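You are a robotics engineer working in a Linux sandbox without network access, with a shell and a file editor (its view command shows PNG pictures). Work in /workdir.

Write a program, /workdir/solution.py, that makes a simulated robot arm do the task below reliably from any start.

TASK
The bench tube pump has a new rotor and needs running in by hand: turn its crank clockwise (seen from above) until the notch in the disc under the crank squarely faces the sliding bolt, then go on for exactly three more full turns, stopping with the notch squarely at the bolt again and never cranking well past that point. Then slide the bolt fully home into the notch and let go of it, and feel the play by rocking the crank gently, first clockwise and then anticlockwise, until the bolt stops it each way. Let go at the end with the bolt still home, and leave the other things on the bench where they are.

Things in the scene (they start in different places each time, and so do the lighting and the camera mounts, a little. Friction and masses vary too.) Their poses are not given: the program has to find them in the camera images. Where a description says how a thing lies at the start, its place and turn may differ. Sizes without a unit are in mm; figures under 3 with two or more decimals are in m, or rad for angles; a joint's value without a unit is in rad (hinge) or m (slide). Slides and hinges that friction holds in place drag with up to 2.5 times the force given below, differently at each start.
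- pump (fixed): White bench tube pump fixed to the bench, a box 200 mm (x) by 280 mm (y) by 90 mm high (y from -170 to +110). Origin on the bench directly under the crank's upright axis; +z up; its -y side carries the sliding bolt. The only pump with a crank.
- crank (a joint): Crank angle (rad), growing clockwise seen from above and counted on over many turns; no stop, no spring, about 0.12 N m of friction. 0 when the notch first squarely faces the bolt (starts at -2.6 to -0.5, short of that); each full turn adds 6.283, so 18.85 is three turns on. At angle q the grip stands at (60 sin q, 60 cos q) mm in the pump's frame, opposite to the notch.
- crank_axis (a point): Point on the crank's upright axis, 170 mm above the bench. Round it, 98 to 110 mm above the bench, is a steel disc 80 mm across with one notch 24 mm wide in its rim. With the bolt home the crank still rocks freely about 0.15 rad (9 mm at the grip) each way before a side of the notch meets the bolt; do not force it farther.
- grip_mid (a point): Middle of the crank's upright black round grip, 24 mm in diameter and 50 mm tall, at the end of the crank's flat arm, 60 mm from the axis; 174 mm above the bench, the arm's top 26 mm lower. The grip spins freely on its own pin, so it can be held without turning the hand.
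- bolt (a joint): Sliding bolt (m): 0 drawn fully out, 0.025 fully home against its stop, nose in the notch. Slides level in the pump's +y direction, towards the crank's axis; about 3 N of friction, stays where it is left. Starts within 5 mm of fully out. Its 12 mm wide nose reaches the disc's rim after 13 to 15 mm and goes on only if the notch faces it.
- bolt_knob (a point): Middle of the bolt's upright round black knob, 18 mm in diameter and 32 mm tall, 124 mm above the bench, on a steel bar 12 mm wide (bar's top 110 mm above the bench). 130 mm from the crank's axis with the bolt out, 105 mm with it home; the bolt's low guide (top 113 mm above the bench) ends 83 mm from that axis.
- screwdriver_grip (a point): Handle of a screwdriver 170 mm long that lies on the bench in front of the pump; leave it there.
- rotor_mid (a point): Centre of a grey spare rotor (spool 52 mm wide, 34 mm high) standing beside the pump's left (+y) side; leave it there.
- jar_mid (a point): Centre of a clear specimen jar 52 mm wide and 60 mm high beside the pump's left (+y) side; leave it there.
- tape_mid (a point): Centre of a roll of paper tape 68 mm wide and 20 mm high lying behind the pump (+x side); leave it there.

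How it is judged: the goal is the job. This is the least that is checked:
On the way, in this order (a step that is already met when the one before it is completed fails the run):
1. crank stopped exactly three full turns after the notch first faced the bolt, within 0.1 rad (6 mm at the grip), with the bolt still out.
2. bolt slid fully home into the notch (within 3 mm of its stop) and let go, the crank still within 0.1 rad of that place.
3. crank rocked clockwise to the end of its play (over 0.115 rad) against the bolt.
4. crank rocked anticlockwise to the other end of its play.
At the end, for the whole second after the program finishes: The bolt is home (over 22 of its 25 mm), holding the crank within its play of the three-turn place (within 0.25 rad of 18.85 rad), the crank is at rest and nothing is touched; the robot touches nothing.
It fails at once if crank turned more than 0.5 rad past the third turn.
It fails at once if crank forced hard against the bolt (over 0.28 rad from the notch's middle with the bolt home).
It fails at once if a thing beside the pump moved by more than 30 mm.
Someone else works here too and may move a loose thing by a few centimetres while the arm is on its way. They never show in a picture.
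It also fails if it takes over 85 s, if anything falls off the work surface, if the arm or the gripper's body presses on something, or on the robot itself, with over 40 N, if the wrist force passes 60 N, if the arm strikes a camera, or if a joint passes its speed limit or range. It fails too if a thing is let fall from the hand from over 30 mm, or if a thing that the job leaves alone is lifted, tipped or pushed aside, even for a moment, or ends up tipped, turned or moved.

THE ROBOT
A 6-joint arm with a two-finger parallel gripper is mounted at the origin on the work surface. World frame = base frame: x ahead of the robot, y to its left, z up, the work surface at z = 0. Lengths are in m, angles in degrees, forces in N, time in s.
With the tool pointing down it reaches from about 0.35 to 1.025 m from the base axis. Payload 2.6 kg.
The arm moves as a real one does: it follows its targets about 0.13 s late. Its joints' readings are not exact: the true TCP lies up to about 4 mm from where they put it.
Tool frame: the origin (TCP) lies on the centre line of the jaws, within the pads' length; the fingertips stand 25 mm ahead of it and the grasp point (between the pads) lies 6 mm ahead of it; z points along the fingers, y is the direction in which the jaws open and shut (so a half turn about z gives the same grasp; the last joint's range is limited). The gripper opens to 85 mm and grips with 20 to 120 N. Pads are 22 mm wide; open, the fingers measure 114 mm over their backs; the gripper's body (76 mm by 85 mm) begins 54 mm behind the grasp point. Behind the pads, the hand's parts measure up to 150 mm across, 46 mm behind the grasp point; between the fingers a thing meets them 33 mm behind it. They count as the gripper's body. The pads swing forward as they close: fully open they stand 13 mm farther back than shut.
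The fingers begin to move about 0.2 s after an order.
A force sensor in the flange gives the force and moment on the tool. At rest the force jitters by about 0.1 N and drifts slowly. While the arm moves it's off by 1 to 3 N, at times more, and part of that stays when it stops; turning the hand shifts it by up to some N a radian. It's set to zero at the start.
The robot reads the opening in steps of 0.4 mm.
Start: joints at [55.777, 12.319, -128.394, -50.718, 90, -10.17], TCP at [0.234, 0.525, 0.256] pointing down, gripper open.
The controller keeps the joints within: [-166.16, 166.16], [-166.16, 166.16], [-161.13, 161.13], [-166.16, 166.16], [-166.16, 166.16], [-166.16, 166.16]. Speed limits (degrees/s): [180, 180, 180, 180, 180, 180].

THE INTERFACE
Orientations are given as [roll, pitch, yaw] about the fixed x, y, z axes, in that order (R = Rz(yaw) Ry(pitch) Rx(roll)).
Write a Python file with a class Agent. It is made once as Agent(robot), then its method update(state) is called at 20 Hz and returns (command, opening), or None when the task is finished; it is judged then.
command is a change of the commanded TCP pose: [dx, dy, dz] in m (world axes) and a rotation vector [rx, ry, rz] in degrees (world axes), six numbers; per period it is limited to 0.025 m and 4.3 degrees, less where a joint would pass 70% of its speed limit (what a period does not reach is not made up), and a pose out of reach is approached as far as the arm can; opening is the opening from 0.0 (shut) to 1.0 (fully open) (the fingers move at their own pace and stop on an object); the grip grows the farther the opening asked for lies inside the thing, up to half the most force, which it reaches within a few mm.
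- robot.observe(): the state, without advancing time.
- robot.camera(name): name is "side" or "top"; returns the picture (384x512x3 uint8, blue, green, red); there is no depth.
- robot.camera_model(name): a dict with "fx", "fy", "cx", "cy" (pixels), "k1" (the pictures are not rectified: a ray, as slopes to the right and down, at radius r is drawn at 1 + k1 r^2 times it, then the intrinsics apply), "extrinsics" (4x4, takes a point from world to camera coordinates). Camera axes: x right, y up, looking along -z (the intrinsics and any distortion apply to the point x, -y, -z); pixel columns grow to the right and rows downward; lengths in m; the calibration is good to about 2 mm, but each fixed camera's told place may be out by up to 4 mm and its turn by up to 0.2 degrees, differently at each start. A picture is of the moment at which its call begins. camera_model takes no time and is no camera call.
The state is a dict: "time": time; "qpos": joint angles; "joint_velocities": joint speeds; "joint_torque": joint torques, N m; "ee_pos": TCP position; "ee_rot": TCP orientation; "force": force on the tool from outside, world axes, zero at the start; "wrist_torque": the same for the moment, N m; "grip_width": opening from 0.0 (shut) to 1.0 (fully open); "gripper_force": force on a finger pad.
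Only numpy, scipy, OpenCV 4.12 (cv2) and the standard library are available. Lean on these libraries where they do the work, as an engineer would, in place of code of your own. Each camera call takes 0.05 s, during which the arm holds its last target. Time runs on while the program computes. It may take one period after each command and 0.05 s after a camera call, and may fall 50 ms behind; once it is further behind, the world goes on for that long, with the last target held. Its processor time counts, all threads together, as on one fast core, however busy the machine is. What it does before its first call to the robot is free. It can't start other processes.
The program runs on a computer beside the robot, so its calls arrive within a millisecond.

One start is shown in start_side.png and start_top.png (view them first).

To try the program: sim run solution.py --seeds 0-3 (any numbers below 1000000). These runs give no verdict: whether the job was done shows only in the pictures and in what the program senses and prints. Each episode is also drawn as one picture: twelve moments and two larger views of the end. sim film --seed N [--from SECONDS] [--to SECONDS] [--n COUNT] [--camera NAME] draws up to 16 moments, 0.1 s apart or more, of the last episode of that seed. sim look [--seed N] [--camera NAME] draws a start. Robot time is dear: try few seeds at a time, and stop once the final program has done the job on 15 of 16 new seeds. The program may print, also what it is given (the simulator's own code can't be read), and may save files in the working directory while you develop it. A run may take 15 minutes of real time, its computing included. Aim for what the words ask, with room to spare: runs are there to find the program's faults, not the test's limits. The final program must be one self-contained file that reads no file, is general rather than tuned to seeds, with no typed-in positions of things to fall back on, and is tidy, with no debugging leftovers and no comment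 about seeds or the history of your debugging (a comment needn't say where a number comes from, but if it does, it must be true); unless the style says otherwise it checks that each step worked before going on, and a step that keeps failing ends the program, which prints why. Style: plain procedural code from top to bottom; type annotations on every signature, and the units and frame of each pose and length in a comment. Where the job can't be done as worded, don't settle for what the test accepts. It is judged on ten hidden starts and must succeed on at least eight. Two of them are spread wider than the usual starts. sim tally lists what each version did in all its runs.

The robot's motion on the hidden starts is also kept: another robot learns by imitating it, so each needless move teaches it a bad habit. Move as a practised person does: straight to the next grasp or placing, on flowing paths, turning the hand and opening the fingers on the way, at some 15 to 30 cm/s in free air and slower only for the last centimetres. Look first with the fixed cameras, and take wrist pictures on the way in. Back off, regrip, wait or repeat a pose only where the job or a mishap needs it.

View /workdir/start_side.png

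View /workdir/start_top.png

```bash
cd /workdir; ls -la; sim --help; sim run --help; sim look --help; sim film --help; nproc; python3 -V
```

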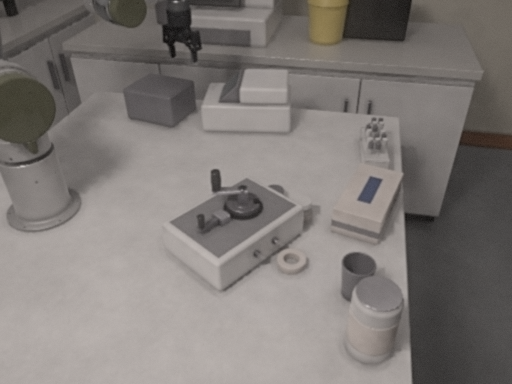

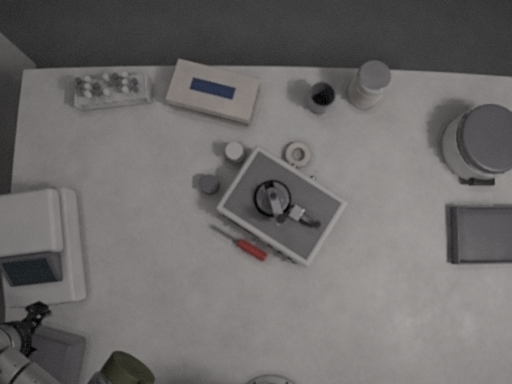

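```text
total 460
drwxr-xr-x  3 agent agent   4096 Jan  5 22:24 .
drwxr-xr-x 23 root  root    4096 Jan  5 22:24 ..
drwxr-xr-x  2 agent agent   4096 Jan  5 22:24 pics
-rw-r--r--  1 agent agent 226026 Jan  1  1970 start_side.png
-rw-r--r--  1 agent agent 228483 Jan  1  1970 start_top.png
usage: sim [-h] {run,look,film,tally} ...

positional arguments:
  {run,look,film,tally}

options:
  -h, --help            show this help message and exit
usage: sim run [-h] [--seeds SEEDS] [--film] program

positional arguments:
  program

options:
  -h, --help     show this help message and exit
  --seeds SEEDS
  --film
usage: sim look [-h] [--seed SEED] [--camera CAMERA]

options:
  -h, --help       show this help message and exit
  --seed SEED
  --camera CAMERA
usage: sim film [-h] [--seed SEED] [--from START] [--to STOP] [--n N]
                [--camera CAMERA]

options:
  -h, --help       show this help message and exit
  --seed SEED
  --from START
  --to STOP
  --n N
  --camera CAMERA
4
Python 3.13.15
```

```bash
cd /workdir; mkdir -p data; cat > grab.py <<'E'
import numpy as np, cv2, pickle, time, hashlib
class Agent:
    def __init__(s, robot):
        s.r=robot
    def update(s, st):
        d={n:([s.r.camera(n) for _ in range(3)], s.r.camera_model(n)) for n in ('top','side')}
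        d['st']=st
        h=hashlib.md5(np.array(d['top'][1]['extrinsics']).tobytes()).hexdigest()[:6]
        pickle.dump(d,open(f'/workdir/data/{h}.pkl','wb'))
        print('ID',h)
        return None
E
sim run grab.py --seeds 0-3; ls data pics; sim tally; python3 -c "
import pickle,glob
d=pickle.load(open(glob.glob('data/*.pkl')[0],'rb'));print(d['top'][1],d['side'][1],d['st'])"
```

```text
seed 0: ran (1.6 s)
  peaks (forces smoothed over 0.04 s; joint_speed as a share of its limit): {'wrist_N': 0.07, 'joint_speed': 0.0}
  printed:
    ID 952733
seed 1: ran (1.6 s)
  peaks (forces smoothed over 0.04 s; joint_speed as a share of its limit): {'wrist_N': 0.07, 'joint_speed': 0.0}
  printed:
    ID 6a468e
seed 2: ran (1.6 s)
  peaks (forces smoothed over 0.04 s; joint_speed as a share of its limit): {'wrist_N': 0.07, 'joint_speed': 0.0}
  printed:
    ID 22d67d
seed 3: ran (1.6 s)
  peaks (forces smoothed over 0.04 s; joint_speed as a share of its limit): {'wrist_N': 0.07, 'joint_speed': 0.0}
  printed:
    ID d25518
4 run
data:
22d67d.pkl
6a468e.pkl
952733.pkl
d25518.pkl

pics:
version 1, grab.py: 4 runs, on seeds 0-3; peak wrist force 0 N, highest fall 0 mm, largest shift of a thing to be left alone 0 mm
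The program as it stands hasn't run.
{'fx': 463.9895684350979, 'fy': 463.9895684350979, 'cx': 254.14220854529788, 'cy': 195.1517850591126, 'k1': -0.16663822767172334, 'extrinsics': array([[ 0.01479001, -0.99951001,  0.02758603,  0.02799117],
       [ 0.98856799,  0.01875711,  0.14960445, -0.59505838],
       [-0.15004858,  0.02505801,  0.98836103, -1.20267761],
       [ 0.        ,  0.        ,  0.        ,  1.        ]])} {'fx': 465.57465108348765, 'fy': 465.57465108348765, 'cx': 257.99280123090256, 'cy': 191.29228496440868, 'k1': -0.01245440780277086, 'extrinsics': array([[ 0.97053965,  0.24067694,  0.01128735, -0.58323041],
       [-0.15361978,  0.58202855,  0.79852597, -0.02418633],
       [ 0.18561723, -0.77673507,  0.60185453, -1.29423206],
       [ 0.        ,  0.        ,  0.        ,  1.        ]])} {'time': 0.0, 'qpos': array([  55.77903889,   12.32027546, -128.72697099,  -50.45517148,
         90.00048785,  -10.16978138]), 'joint_velocities': array([-0.06038997, -0.08222643,  0.09422459,  0.15162255,  0.1175431 ,
       -0.17049714]), 'joint_torque': array([-1.99274002e-01, -5.69601843e+01,  2.18253625e+01, -6.52770067e+00,
        3.78546820e-03, -1.90930027e-02]), 'ee_pos': array([0.23214224, 0.52187367, 0.25252708]), 'ee_rot': array([-179.89497612,    0.58268634,   65.94935179]), 'force': array([0., 0., 0.]), 'wrist_torque': array([-8.10265254e-05,  7.66808724e-04,  5.78245437e-04]), 'gripper_force': 0.0, 'grip_width': 0.9981147540983607}
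```

```bash
cd /workdir; sim run grab.py --seeds 4-23 | grep -E "^seed|ID" | paste - - | awk '{gsub(":","",$2); print "mv data/"$NF".pkl data/s"$2".pkl"}' | sh; cd data; mv 952733.pkl s0.pkl; mv 6a468e.pkl s1.pkl; mv 22d67d.pkl s2.pkl; mv d25518.pkl s3.pkl; ls; cd ..; python3 -c "
import pickle,cv2,numpy as np
for c in ('top','side'):
  im=[pickle.load(open(f'data/s{i}.pkl','rb'))[c][0][0] for i in range(12)]
  cv2.imwrite(f'm_{c}.png',np.vstack([np.hstack(im[i:i+4]) for i in (0,4,8)]))
for i in range(12):
  d=pickle.load(open(f'data/s{i}.pkl','rb'))
  print([np.linalg.inv(d[c][1]['extrinsics'])[:3,3].round(3) for c in ('top','side')],d['top'][1]['k1'],d['side'][1]['k1'],d['st']['ee_pos'])
"
```

View /workdir/m_top.png

View /workdir/m_side.png

```text
s0.pkl
s1.pkl
s10.pkl
s11.pkl
s12.pkl
s13.pkl
s14.pkl
s15.pkl
s16.pkl
s17.pkl
s18.pkl
s19.pkl
s2.pkl
s20.pkl
s21.pkl
s22.pkl
s23.pkl
s3.pkl
s4.pkl
s5.pkl
s6.pkl
s7.pkl
s8.pkl
s9.pkl
[array([0.413, 0.042, 1.251]), array([ 0.807, -0.868,  0.769])] -0.16663822767172334 -0.01245440780277086 [0.23214623 0.52187339 0.25252969]
[array([0.398, 0.051, 1.274]), array([ 0.807, -0.854,  0.783])] -0.16663822767172334 -0.01245440780277086 [0.23214356 0.5218728  0.25252687]
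[array([0.407, 0.069, 1.277]), array([ 0.803, -0.851,  0.805])] -0.16663822767172334 -0.01245440780277086 [0.23214224 0.52187367 0.25252708]
[array([0.421, 0.052, 1.278]), array([ 0.787, -0.846,  0.769])] -0.16663822767172334 -0.01245440780277086 [0.23214168 0.5218727  0.25252606]
[array([0.398, 0.039, 1.278]), array([ 0.823, -0.88 ,  0.798])] -0.16663822767172334 -0.01245440780277086 [0.2321428  0.52187263 0.25252619]
[array([0.407, 0.064, 1.265]), array([ 0.791, -0.857,  0.788])] -0.16663822767172334 -0.01245440780277086 [0.23214312 0.52187397 0.25252925]
[array([0.435, 0.037, 1.266]), array([ 0.808, -0.869,  0.781])] -0.16663822767172334 -0.01245440780277086 [0.2321461  0.52187162 0.25252871]
[array([0.395, 0.043, 1.257]), array([ 0.789, -0.873,  0.788])] -0.16663822767172334 -0.01245440780277086 [0.23214486 0.52187277 0.25252731]
[array([0.429, 0.061, 1.268]), array([ 0.822, -0.865,  0.806])] -0.16663822767172334 -0.01245440780277086 [0.23214105 0.52187032 0.25252445]
[array([0.406, 0.05 , 1.278]), array([ 0.821, -0.852,  0.793])] -0.16663822767172334 -0.01245440780277086 [0.23214291 0.52187409 0.25252971]
[array([0.433, 0.043, 1.284]), array([ 0.825, -0.851,  0.807])] -0.16663822767172334 -0.01245440780277086 [0.23214271 0.52187208 0.25252417]
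[array([0.405, 0.044, 1.284]), array([ 0.813, -0.87 ,  0.81 ])] -0.16663822767172334 -0.01245440780277086 [0.23214093 0.52187316 0.2525268 ]
```

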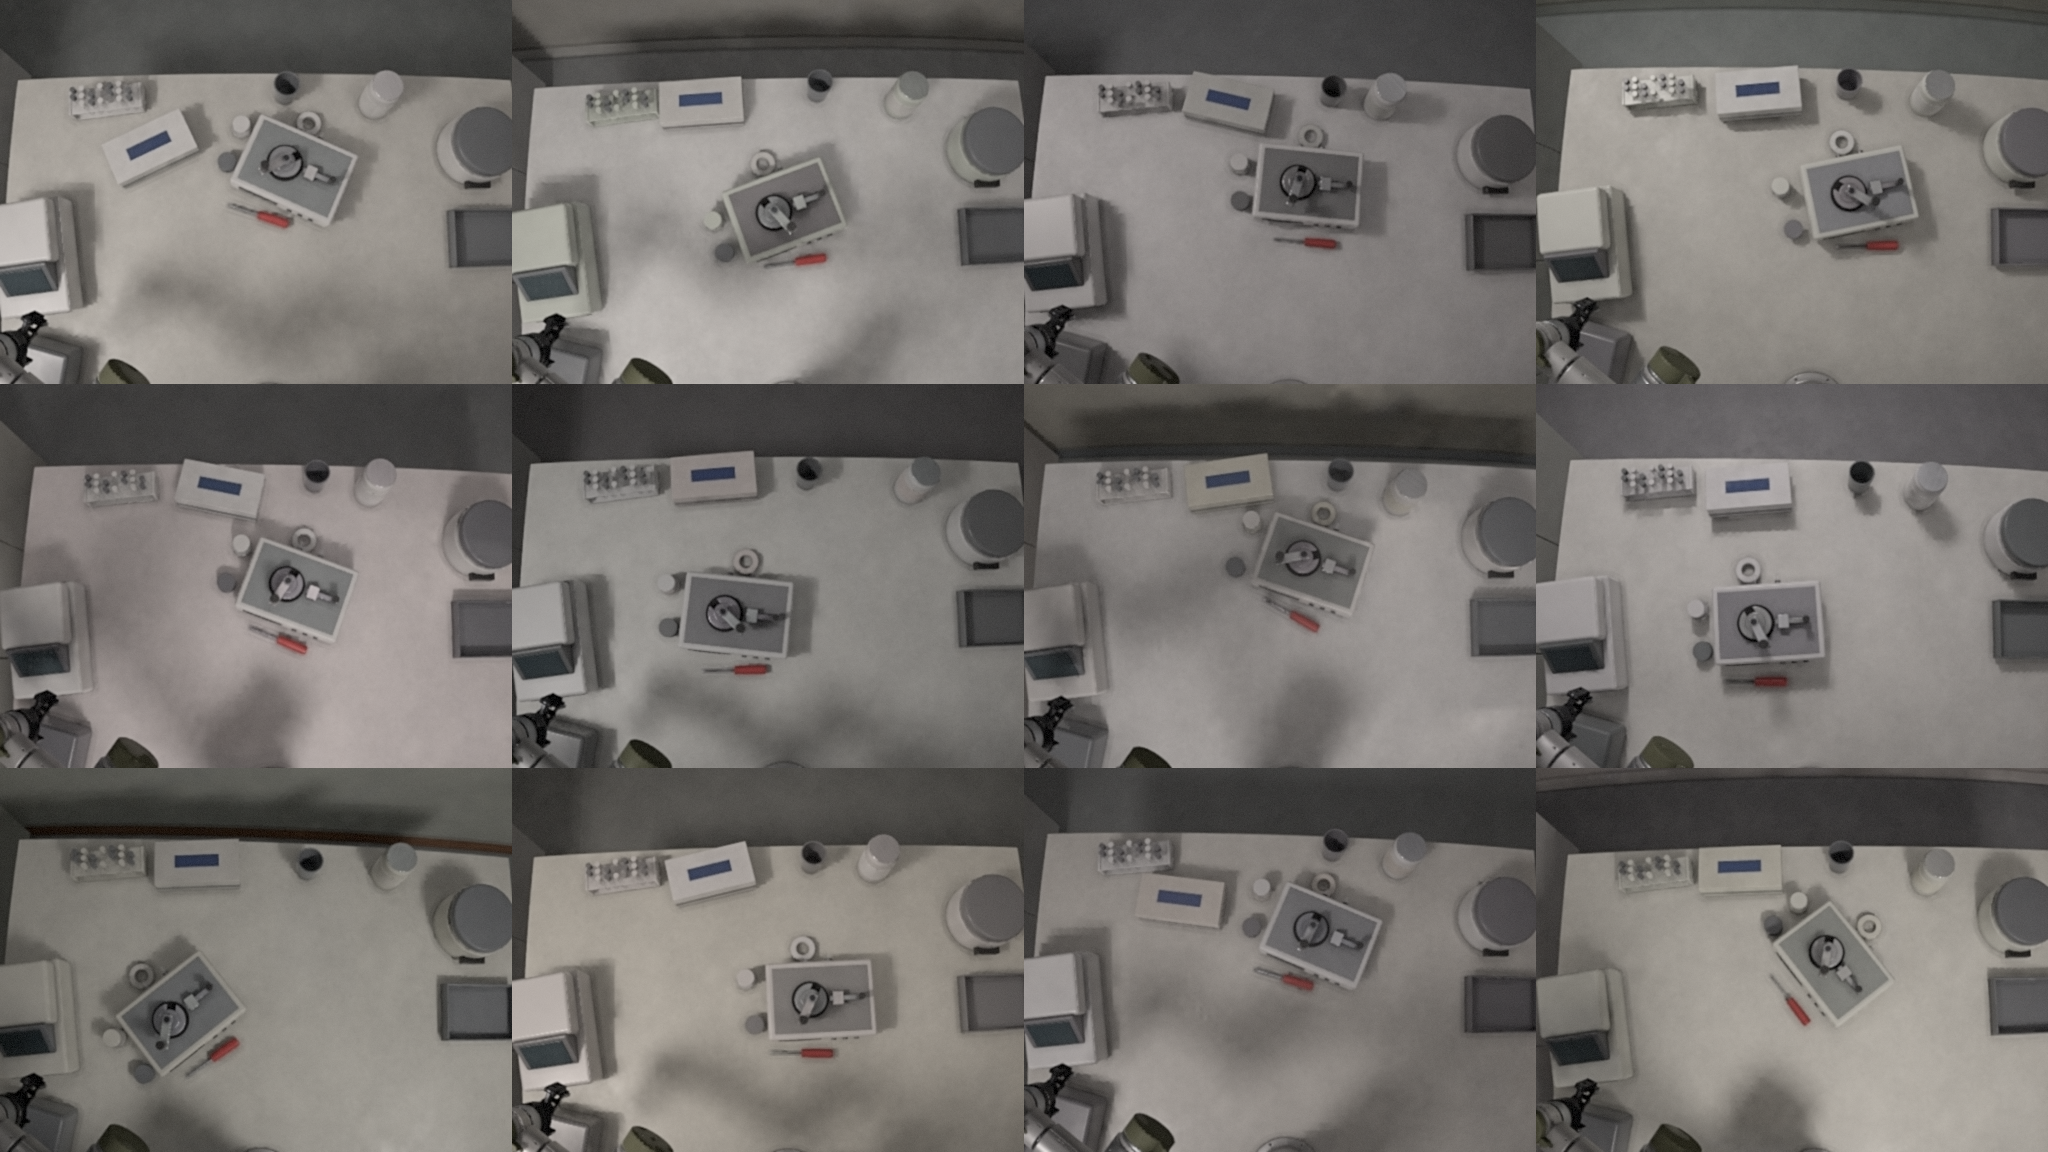

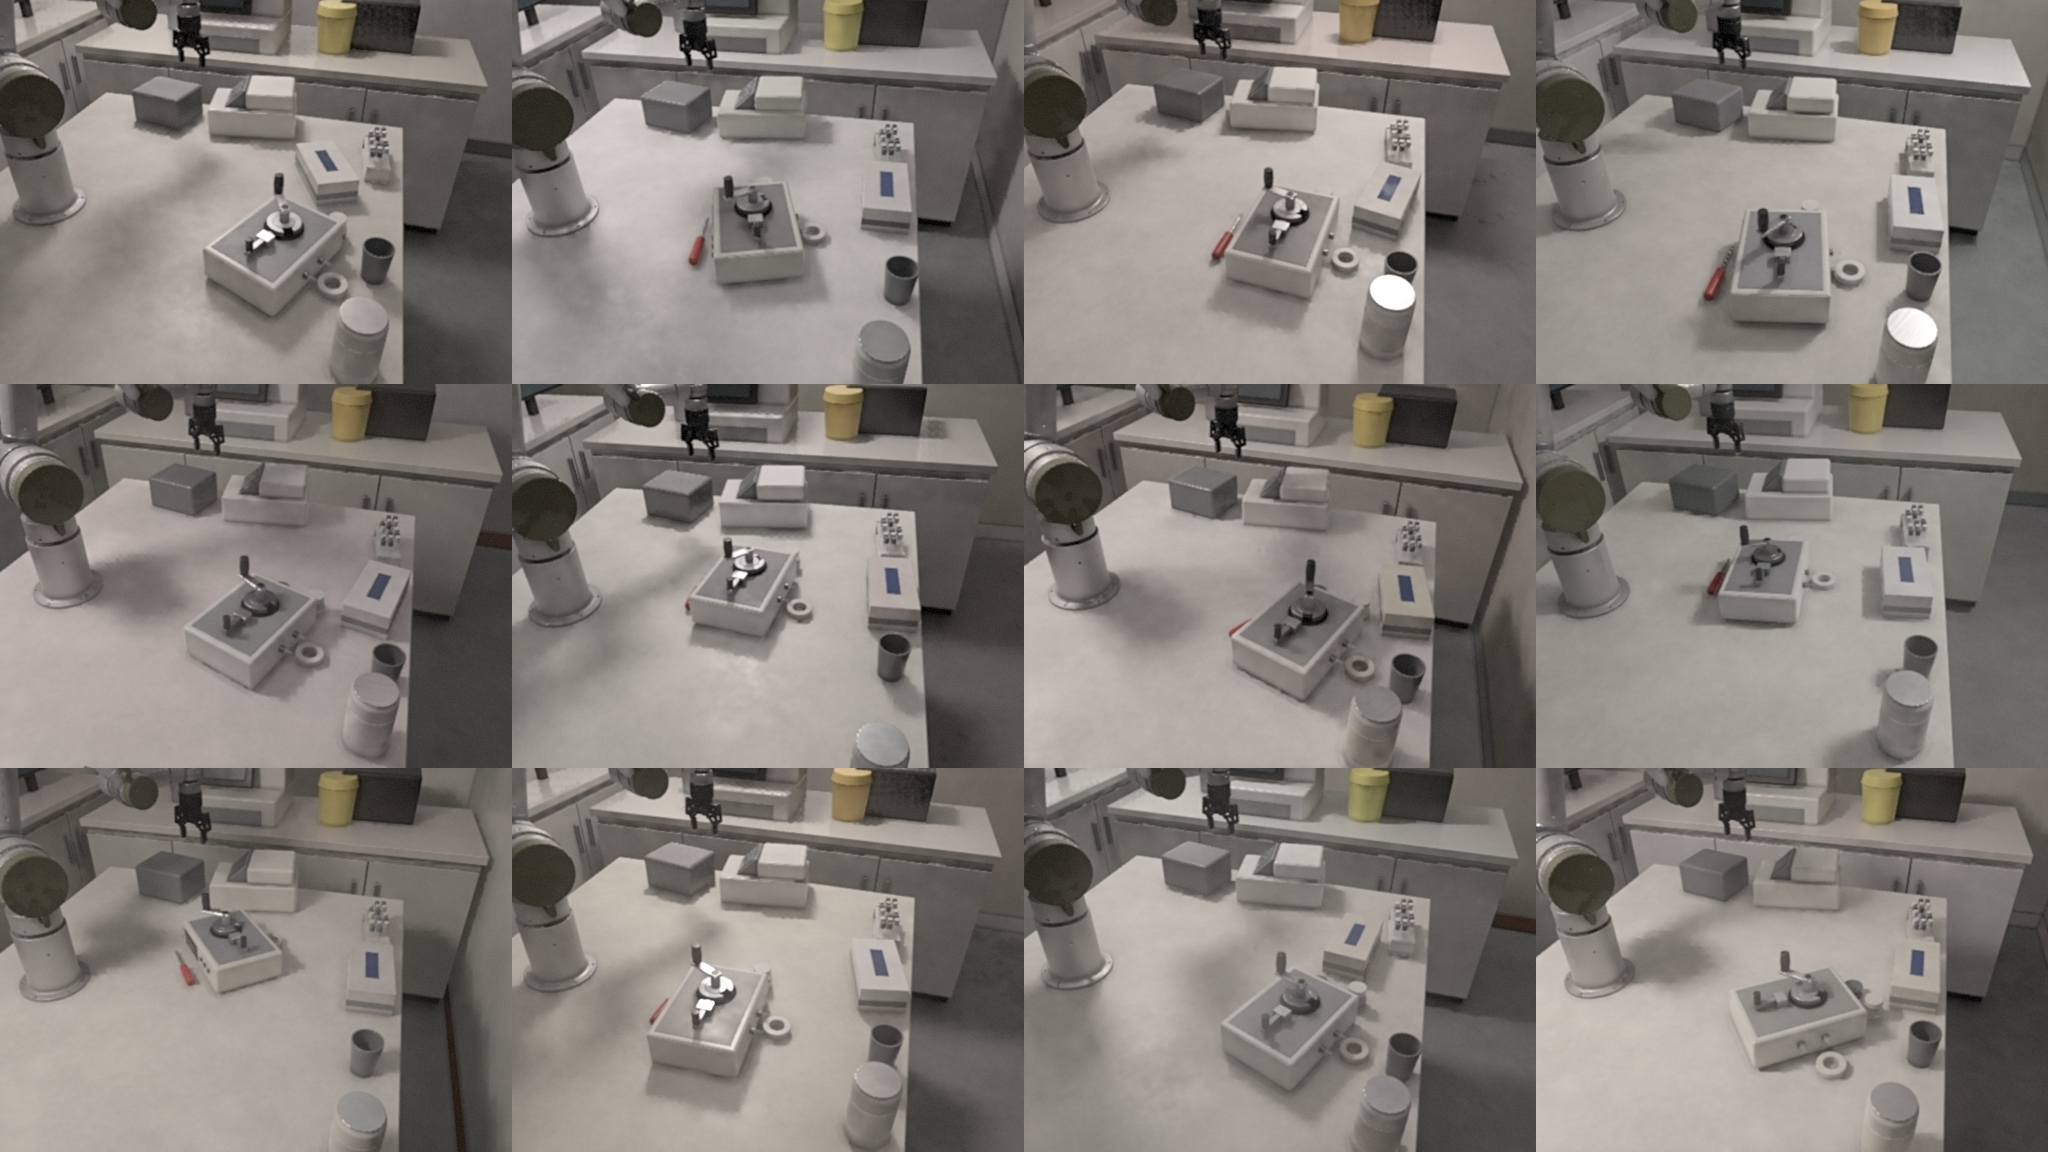

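```bash
cd /workdir; cat > vis.py <<'E'
import pickle,cv2,numpy as np,time
from scipy import ndimage, optimize
def project(m,P):
    E=np.asarray(m['extrinsics']); c=P@E[:3,:3].T+E[:3,3]
    x=c[...,0]/-c[...,2]; y=c[...,1]/c[...,2]
    k=1+m['k1']*(x*x+y*y)
    return np.stack([m['fx']*x*k+m['cx'],m['fy']*y*k+m['cy']],-1)
def sample(img,m,P):
    uv=project(m,P).astype(np.float32)
    return cv2.remap(img,uv[...,0],uv[...,1],cv2.INTER_CUBIC,borderMode=cv2.BORDER_REPLICATE)
def w(pose,x,y,z):
    x,y,z=np.broadcast_arrays(x,y,z); c,s=np.cos(pose[2]),np.sin(pose[2])
    return np.stack([pose[0]+c*x-s*y,pose[1]+s*x+c*y,z+0*c],-1)
def load(i):
    d=pickle.load(open(f'data/s{i}.pkl','rb'))
    return {c:(np.mean(d[c][0],0).astype(np.float32),d[c][1]) for c in ('top','side')}
def coarse(g,m):
    xs=np.arange(.25,1.05,.0025); ys=np.arange(-.55,.55,.0025)
    R=np.log(sample(g,m,w((0,0,0),xs[:,None],ys[None],.095)).clip(0)+5)
    a=np.arange(-24,25)*.0025; r=np.hypot(a[:,None],a)
    T=-np.exp(-((r-.044)/.005)**2).astype(np.float32)
    S=cv2.matchTemplate(R,T,cv2.TM_CCOEFF_NORMED)
    i,j=np.unravel_index(S.argmax(),S.shape); c=(xs[i+24],ys[j+24])
    best=[]
    for yaw in np.radians(np.arange(-180,180,1.)):
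        def rect(e):
            t=np.linspace(0,1,30);x=.1-e;y0=-.17+e;y1=.11-e
            X=np.array([-x+2*x*t,-x+2*x*t,0*t+x,0*t-x]);Y=np.array([0*t+y0,0*t+y1,y0+(y1-y0)*t,y0+(y1-y0)*t])
            return sample(g,m,w((*c,yaw),X,Y,.09)).mean()
        best.append((rect(.005)-rect(.016),yaw))
    return np.array([*c,max(best)[1]]),S.max()
if __name__=='__main__':
    T=[];Sd=[]
    for i in range(24):
        d=load(i); p,s=coarse(d['top'][0].mean(2),d['top'][1]); print(i,p.round(3),s)
        a=np.arange(-.125,.125,.0006);b=np.arange(.13,-.19,-.0006)
        T.append(sample(*d['top'],w(p,a[None],b[:,None],.09)))
        u,v=project(d['side'][1],w(p,0,-.03,.11)).astype(int)
        Sd.append(cv2.resize(d['side'][0][v-65:v+65,u-80:u+80],None,fx=4,fy=4,interpolation=cv2.INTER_CUBIC))
    cv2.imwrite('a.png',1.3*np.vstack([np.hstack(T[:4]),np.hstack(T[4:8]),np.hstack(T[8:11]+[np.mean(T,0)])]))
    cv2.imwrite('b.png',1.3*np.vstack([np.hstack(Sd[i:i+3]) for i in (0,3,6)]))
    M=np.mean(T,(0,3)); 
    print([(round(x*1000,1),int(v)) for x,v in zip(a,M[60:110].mean(0))][::3])
    print([(round(x*1000,1),int(v)) for x,v in zip(b,M[:,300:340].mean(1))][::3])
E
python3 vis.py
```

View /workdir/a.png

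View /workdir/b.png

```text
0 [ 0.67  -0.04  -0.436] 0.6419023
1 [0.538 0.032 0.332] 0.62900025
2 [ 0.623 -0.01  -0.07 ] 0.6215815
3 [ 0.575 -0.085  0.227] 0.65432686
4 [ 0.575 -0.025 -0.349] 0.67320305
5 [ 0.49   0.147 -0.122] 0.60232896
6 [ 0.645 -0.025 -0.332] 0.6536999
7 [0.468 0.147 0.105] 0.6574946
8 [0.433 0.242 0.698] 0.6079262
9 [ 0.495 -0.065  0.017] 0.65117055
10 [ 0.655 -0.05  -0.384] 0.69359964
11 [ 0.61  -0.035 -0.925] 0.7030465
12 [ 0.488  0.052 -0.192] 0.57664764
13 [0.483 0.22  0.157] 0.6013681
14 [ 0.628 -0.075 -0.209] 0.6544616
15 [ 0.528  0.097 -0.471] 0.54065704
16 [ 0.488 -0.063 -0.489] 0.59234226
17 [ 0.605 -0.03   0.   ] 0.60397893
18 [ 0.59   0.132 -0.541] 0.6065851
19 [ 0.543  0.06  -0.332] 0.608779
20 [ 0.59  -0.033 -0.07 ] 0.6513898
21 [ 0.613  0.012 -0.646] 0.57761866
22 [ 0.548  0.02  -0.175] 0.6049568
23 [ 0.625  0.055 -0.227] 0.62219787
[(np.float64(-125.0), 121), (np.float64(-123.2), 120), (np.float64(-121.4), 120), (np.float64(-119.6), 118), (np.float64(-117.8), 117), (np.float64(-116.0), 115), (np.float64(-114.2), 114), (np.float64(-112.4), 112), (np.float64(-110.6), 111), (np.float64(-108.8), 108), (np.float64(-107.0), 106), (np.float64(-105.2), 102), (np.float64(-103.4), 99), (np.float64(-101.6), 100), (np.float64(-99.8), 109), (np.float64(-98.0), 121), (np.float64(-96.2), 132), (np.float64(-94.4), 139), (np.float64(-92.6), 143), (np.float64(-90.8), 144), (np.float64(-89.0), 142), (np.float64(-87.2), 137), (np.float64(-85.4), 127), (np.float64(-83.6), 114), (np.float64(-81.8), 104), (np.float64(-80.0), 99), (np.float64(-78.2), 99), (np.float64(-76.4), 100), (np.float64(-74.6), 100), (np.float64(-72.8), 101), (np.float64(-71.0), 101), (np.float64(-69.2), 101), (np.float64(-67.4), 102), (np.float64(-65.6), 102), (np.float64(-63.8), 102), (np.float64(-62.0), 102), (np.float64(-60.2), 102), (np.float64(-58.4), 102), (np.float64(-56.6), 102), (np.float64(-54.8), 102), (np.float64(-53.0), 102), (np.float64(-51.2), 102), (np.float64(-49.4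), 102), (np.float64(-47.6), 102), (np.float64(-45.8), 102), (np.float64(-44.0), 103), (np.float64(-42.2), 103), (np.float64(-40.4), 103), (np.float64(-38.6), 103), (np.float64(-36.8), 102), (np.float64(-35.0), 102), (np.float64(-33.2), 102), (np.float64(-31.4), 102), (np.float64(-29.6), 102), (np.float64(-27.8), 102), (np.float64(-26.0), 102), (np.float64(-24.2), 102), (np.float64(-22.4), 102), (np.float64(-20.6), 102), (np.float64(-18.8), 102), (np.float64(-17.0), 103), (np.float64(-15.2), 103), (np.float64(-13.4), 103), (np.float64(-11.6), 103), (np.float64(-9.8), 104), (np.float64(-8.0), 104), (np.float64(-6.2), 104), (np.float64(-4.4), 104), (np.float64(-2.6), 104), (np.float64(-0.8), 104), (np.float64(1.0), 104), (np.float64(2.8), 104), (np.float64(4.6), 104), (np.float64(6.4), 104), (np.float64(8.2), 104), (np.float64(10.0), 104), (np.float64(11.8), 104), (np.float64(13.6), 104), (np.float64(15.4), 104), (np.float64(17.2), 104), (np.float64(19.0), 104), (np.float64(20.8), 104), (np.float64(22.6), 104), (np.float64(24.4), 104), (np.float64(26.2), 103), (np.float64(28.0), 103), (np.float64(29.8), 104), (np.float64(31.6), 104), (np.float64(33.4), 104), (np.float64(35.2), 104), (np.float64(37.0), 104), (np.float64(38.8), 104), (np.float64(40.6), 104), (np.float64(42.4), 104), (np.float64(44.2), 104), (np.float64(46.0), 104), (np.float64(47.8), 104), (np.float64(49.6), 104), (np.float64(51.4), 104), (np.float64(53.2), 104), (np.float64(55.0), 104), (np.float64(56.8), 104), (np.float64(58.6), 104), (np.float64(60.4), 104), (np.float64(62.2), 104), (np.float64(64.0), 104), (np.float64(65.8), 104), (np.float64(67.6), 104), (np.float64(69.4), 104), (np.float64(71.2), 104), (np.float64(73.0), 104), (np.float64(74.8), 104), (np.float64(76.6), 104), (np.float64(78.4), 103), (np.float64(80.2), 103), (np.float64(82.0), 105), (np.float64(83.8), 114), (np.float64(85.6), 127), (np.float64(87.4), 139), (np.float64(89.2), 146), (np.float64(91.0), 148), (np.float64(92.8), 146), (np.float64(94.6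), 140), (np.float64(96.4), 133), (np.float64(98.2), 128), (np.float64(100.0), 126), (np.float64(101.8), 126), (np.float64(103.6), 127), (np.float64(105.4), 128), (np.float64(107.2), 129), (np.float64(109.0), 130), (np.float64(110.8), 130), (np.float64(112.6), 130), (np.float64(114.4), 131), (np.float64(116.2), 131), (np.float64(118.0), 131), (np.float64(119.8), 131), (np.float64(121.6), 131), (np.float64(123.4), 130)]
[(np.float64(130.0), 117), (np.float64(128.2), 115), (np.float64(126.4), 112), (np.float64(124.6), 109), (np.float64(122.8), 106), (np.float64(121.0), 105), (np.float64(119.2), 104), (np.float64(117.4), 103), (np.float64(115.6), 103), (np.float64(113.8), 105), (np.float64(112.0), 110), (np.float64(110.2), 118), (np.float64(108.4), 128), (np.float64(106.6), 137), (np.float64(104.8), 145), (np.float64(103.0), 149), (np.float64(101.2), 150), (np.float64(99.4), 148), (np.float64(97.6), 141), (np.float64(95.8), 130), (np.float64(94.0), 116), (np.float64(92.2), 106), (np.float64(90.4), 102), (np.float64(88.6), 102), (np.float64(86.8), 103), (np.float64(85.0), 103), (np.float64(83.2), 104), (np.float64(81.4), 104), (np.float64(79.6), 104), (np.float64(77.8), 104), (np.float64(76.0), 104), (np.float64(74.2), 104), (np.float64(72.4), 104), (np.float64(70.6), 104), (np.float64(68.8), 104), (np.float64(67.0), 104), (np.float64(65.2), 104), (np.float64(63.4), 104), (np.float64(61.6), 104), (np.float64(59.8), 104), (np.float64(58.0), 104), (np.float64(56.2), 104), (np.float64(54.4), 105), (np.float64(52.6), 105), (np.float64(50.8), 105), (np.float64(49.0), 105), (np.float64(47.2), 105), (np.float64(45.4), 105), (np.float64(43.6), 105), (np.float64(41.8), 105), (np.float64(40.0), 105), (np.float64(38.2), 105), (np.float64(36.4), 105), (np.float64(34.6), 104), (np.float64(32.8), 104), (np.float64(31.0), 104), (np.float64(29.2), 104), (np.float64(27.4), 104), (np.float64(25.6), 103), (np.float64(23.8), 103), (np.float64(22.0), 103), (np.float64(20.2), 103), (np.float64(18.4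), 103), (np.float64(16.6), 103), (np.float64(14.8), 103), (np.float64(13.0), 103), (np.float64(11.2), 103), (np.float64(9.4), 103), (np.float64(7.6), 103), (np.float64(5.8), 104), (np.float64(4.0), 104), (np.float64(2.2), 104), (np.float64(0.4), 104), (np.float64(-1.4), 104), (np.float64(-3.2), 104), (np.float64(-5.0), 104), (np.float64(-6.8), 104), (np.float64(-8.6), 104), (np.float64(-10.4), 104), (np.float64(-12.2), 104), (np.float64(-14.0), 104), (np.float64(-15.8), 104), (np.float64(-17.6), 104), (np.float64(-19.4), 104), (np.float64(-21.2), 104), (np.float64(-23.0), 105), (np.float64(-24.8), 104), (np.float64(-26.6), 105), (np.float64(-28.4), 105), (np.float64(-30.2), 105), (np.float64(-32.0), 105), (np.float64(-33.8), 105), (np.float64(-35.6), 105), (np.float64(-37.4), 105), (np.float64(-39.2), 105), (np.float64(-41.0), 105), (np.float64(-42.8), 105), (np.float64(-44.6), 105), (np.float64(-46.4), 105), (np.float64(-48.2), 105), (np.float64(-50.0), 105), (np.float64(-51.8), 105), (np.float64(-53.6), 105), (np.float64(-55.4), 105), (np.float64(-57.2), 105), (np.float64(-59.0), 106), (np.float64(-60.8), 106), (np.float64(-62.6), 106), (np.float64(-64.4), 106), (np.float64(-66.2), 106), (np.float64(-68.0), 105), (np.float64(-69.8), 106), (np.float64(-71.6), 106), (np.float64(-73.4), 106), (np.float64(-75.2), 106), (np.float64(-77.0), 106), (np.float64(-78.8), 106), (np.float64(-80.6), 106), (np.float64(-82.4), 106), (np.float64(-84.2), 106), (np.float64(-86.0), 106), (np.float64(-87.8), 106), (np.float64(-89.6), 106), (np.float64(-91.4), 106), (np.float64(-93.2), 106), (np.float64(-95.0), 106), (np.float64(-96.8), 106), (np.float64(-98.6), 106), (np.float64(-100.4), 106), (np.float64(-102.2), 106), (np.float64(-104.0), 106), (np.float64(-105.8), 106), (np.float64(-107.6), 106), (np.float64(-109.4), 106), (np.float64(-111.2), 106), (np.float64(-113.0), 106), (np.float64(-114.8), 106), (np.float64(-116.6), 106), (np.float64(-118.4), 106), (np.float64(-120.2), 106),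 (np.float64(-122.0), 106), (np.float64(-123.8), 106), (np.float64(-125.6), 106), (np.float64(-127.4), 106), (np.float64(-129.2), 106), (np.float64(-131.0), 106), (np.float64(-132.8), 106), (np.float64(-134.6), 106), (np.float64(-136.4), 106), (np.float64(-138.2), 107), (np.float64(-140.0), 106), (np.float64(-141.8), 106), (np.float64(-143.6), 106), (np.float64(-145.4), 105), (np.float64(-147.2), 105), (np.float64(-149.0), 104), (np.float64(-150.8), 105), (np.float64(-152.6), 112), (np.float64(-154.4), 124), (np.float64(-156.2), 137), (np.float64(-158.0), 146), (np.float64(-159.8), 150), (np.float64(-161.6), 150), (np.float64(-163.4), 146), (np.float64(-165.2), 138), (np.float64(-167.0), 130), (np.float64(-168.8), 125), (np.float64(-170.6), 124), (np.float64(-172.4), 124), (np.float64(-174.2), 125), (np.float64(-176.0), 126), (np.float64(-177.8), 127), (np.float64(-179.6), 127), (np.float64(-181.4), 128), (np.float64(-183.2), 129), (np.float64(-185.0), 130), (np.float64(-186.8), 131), (np.float64(-188.6), 131)]
[ WARN:0@1.765] global loadsave.cpp:1063 imwrite_ Unsupported depth image for selected encoder is fallbacked to CV_8U.
```

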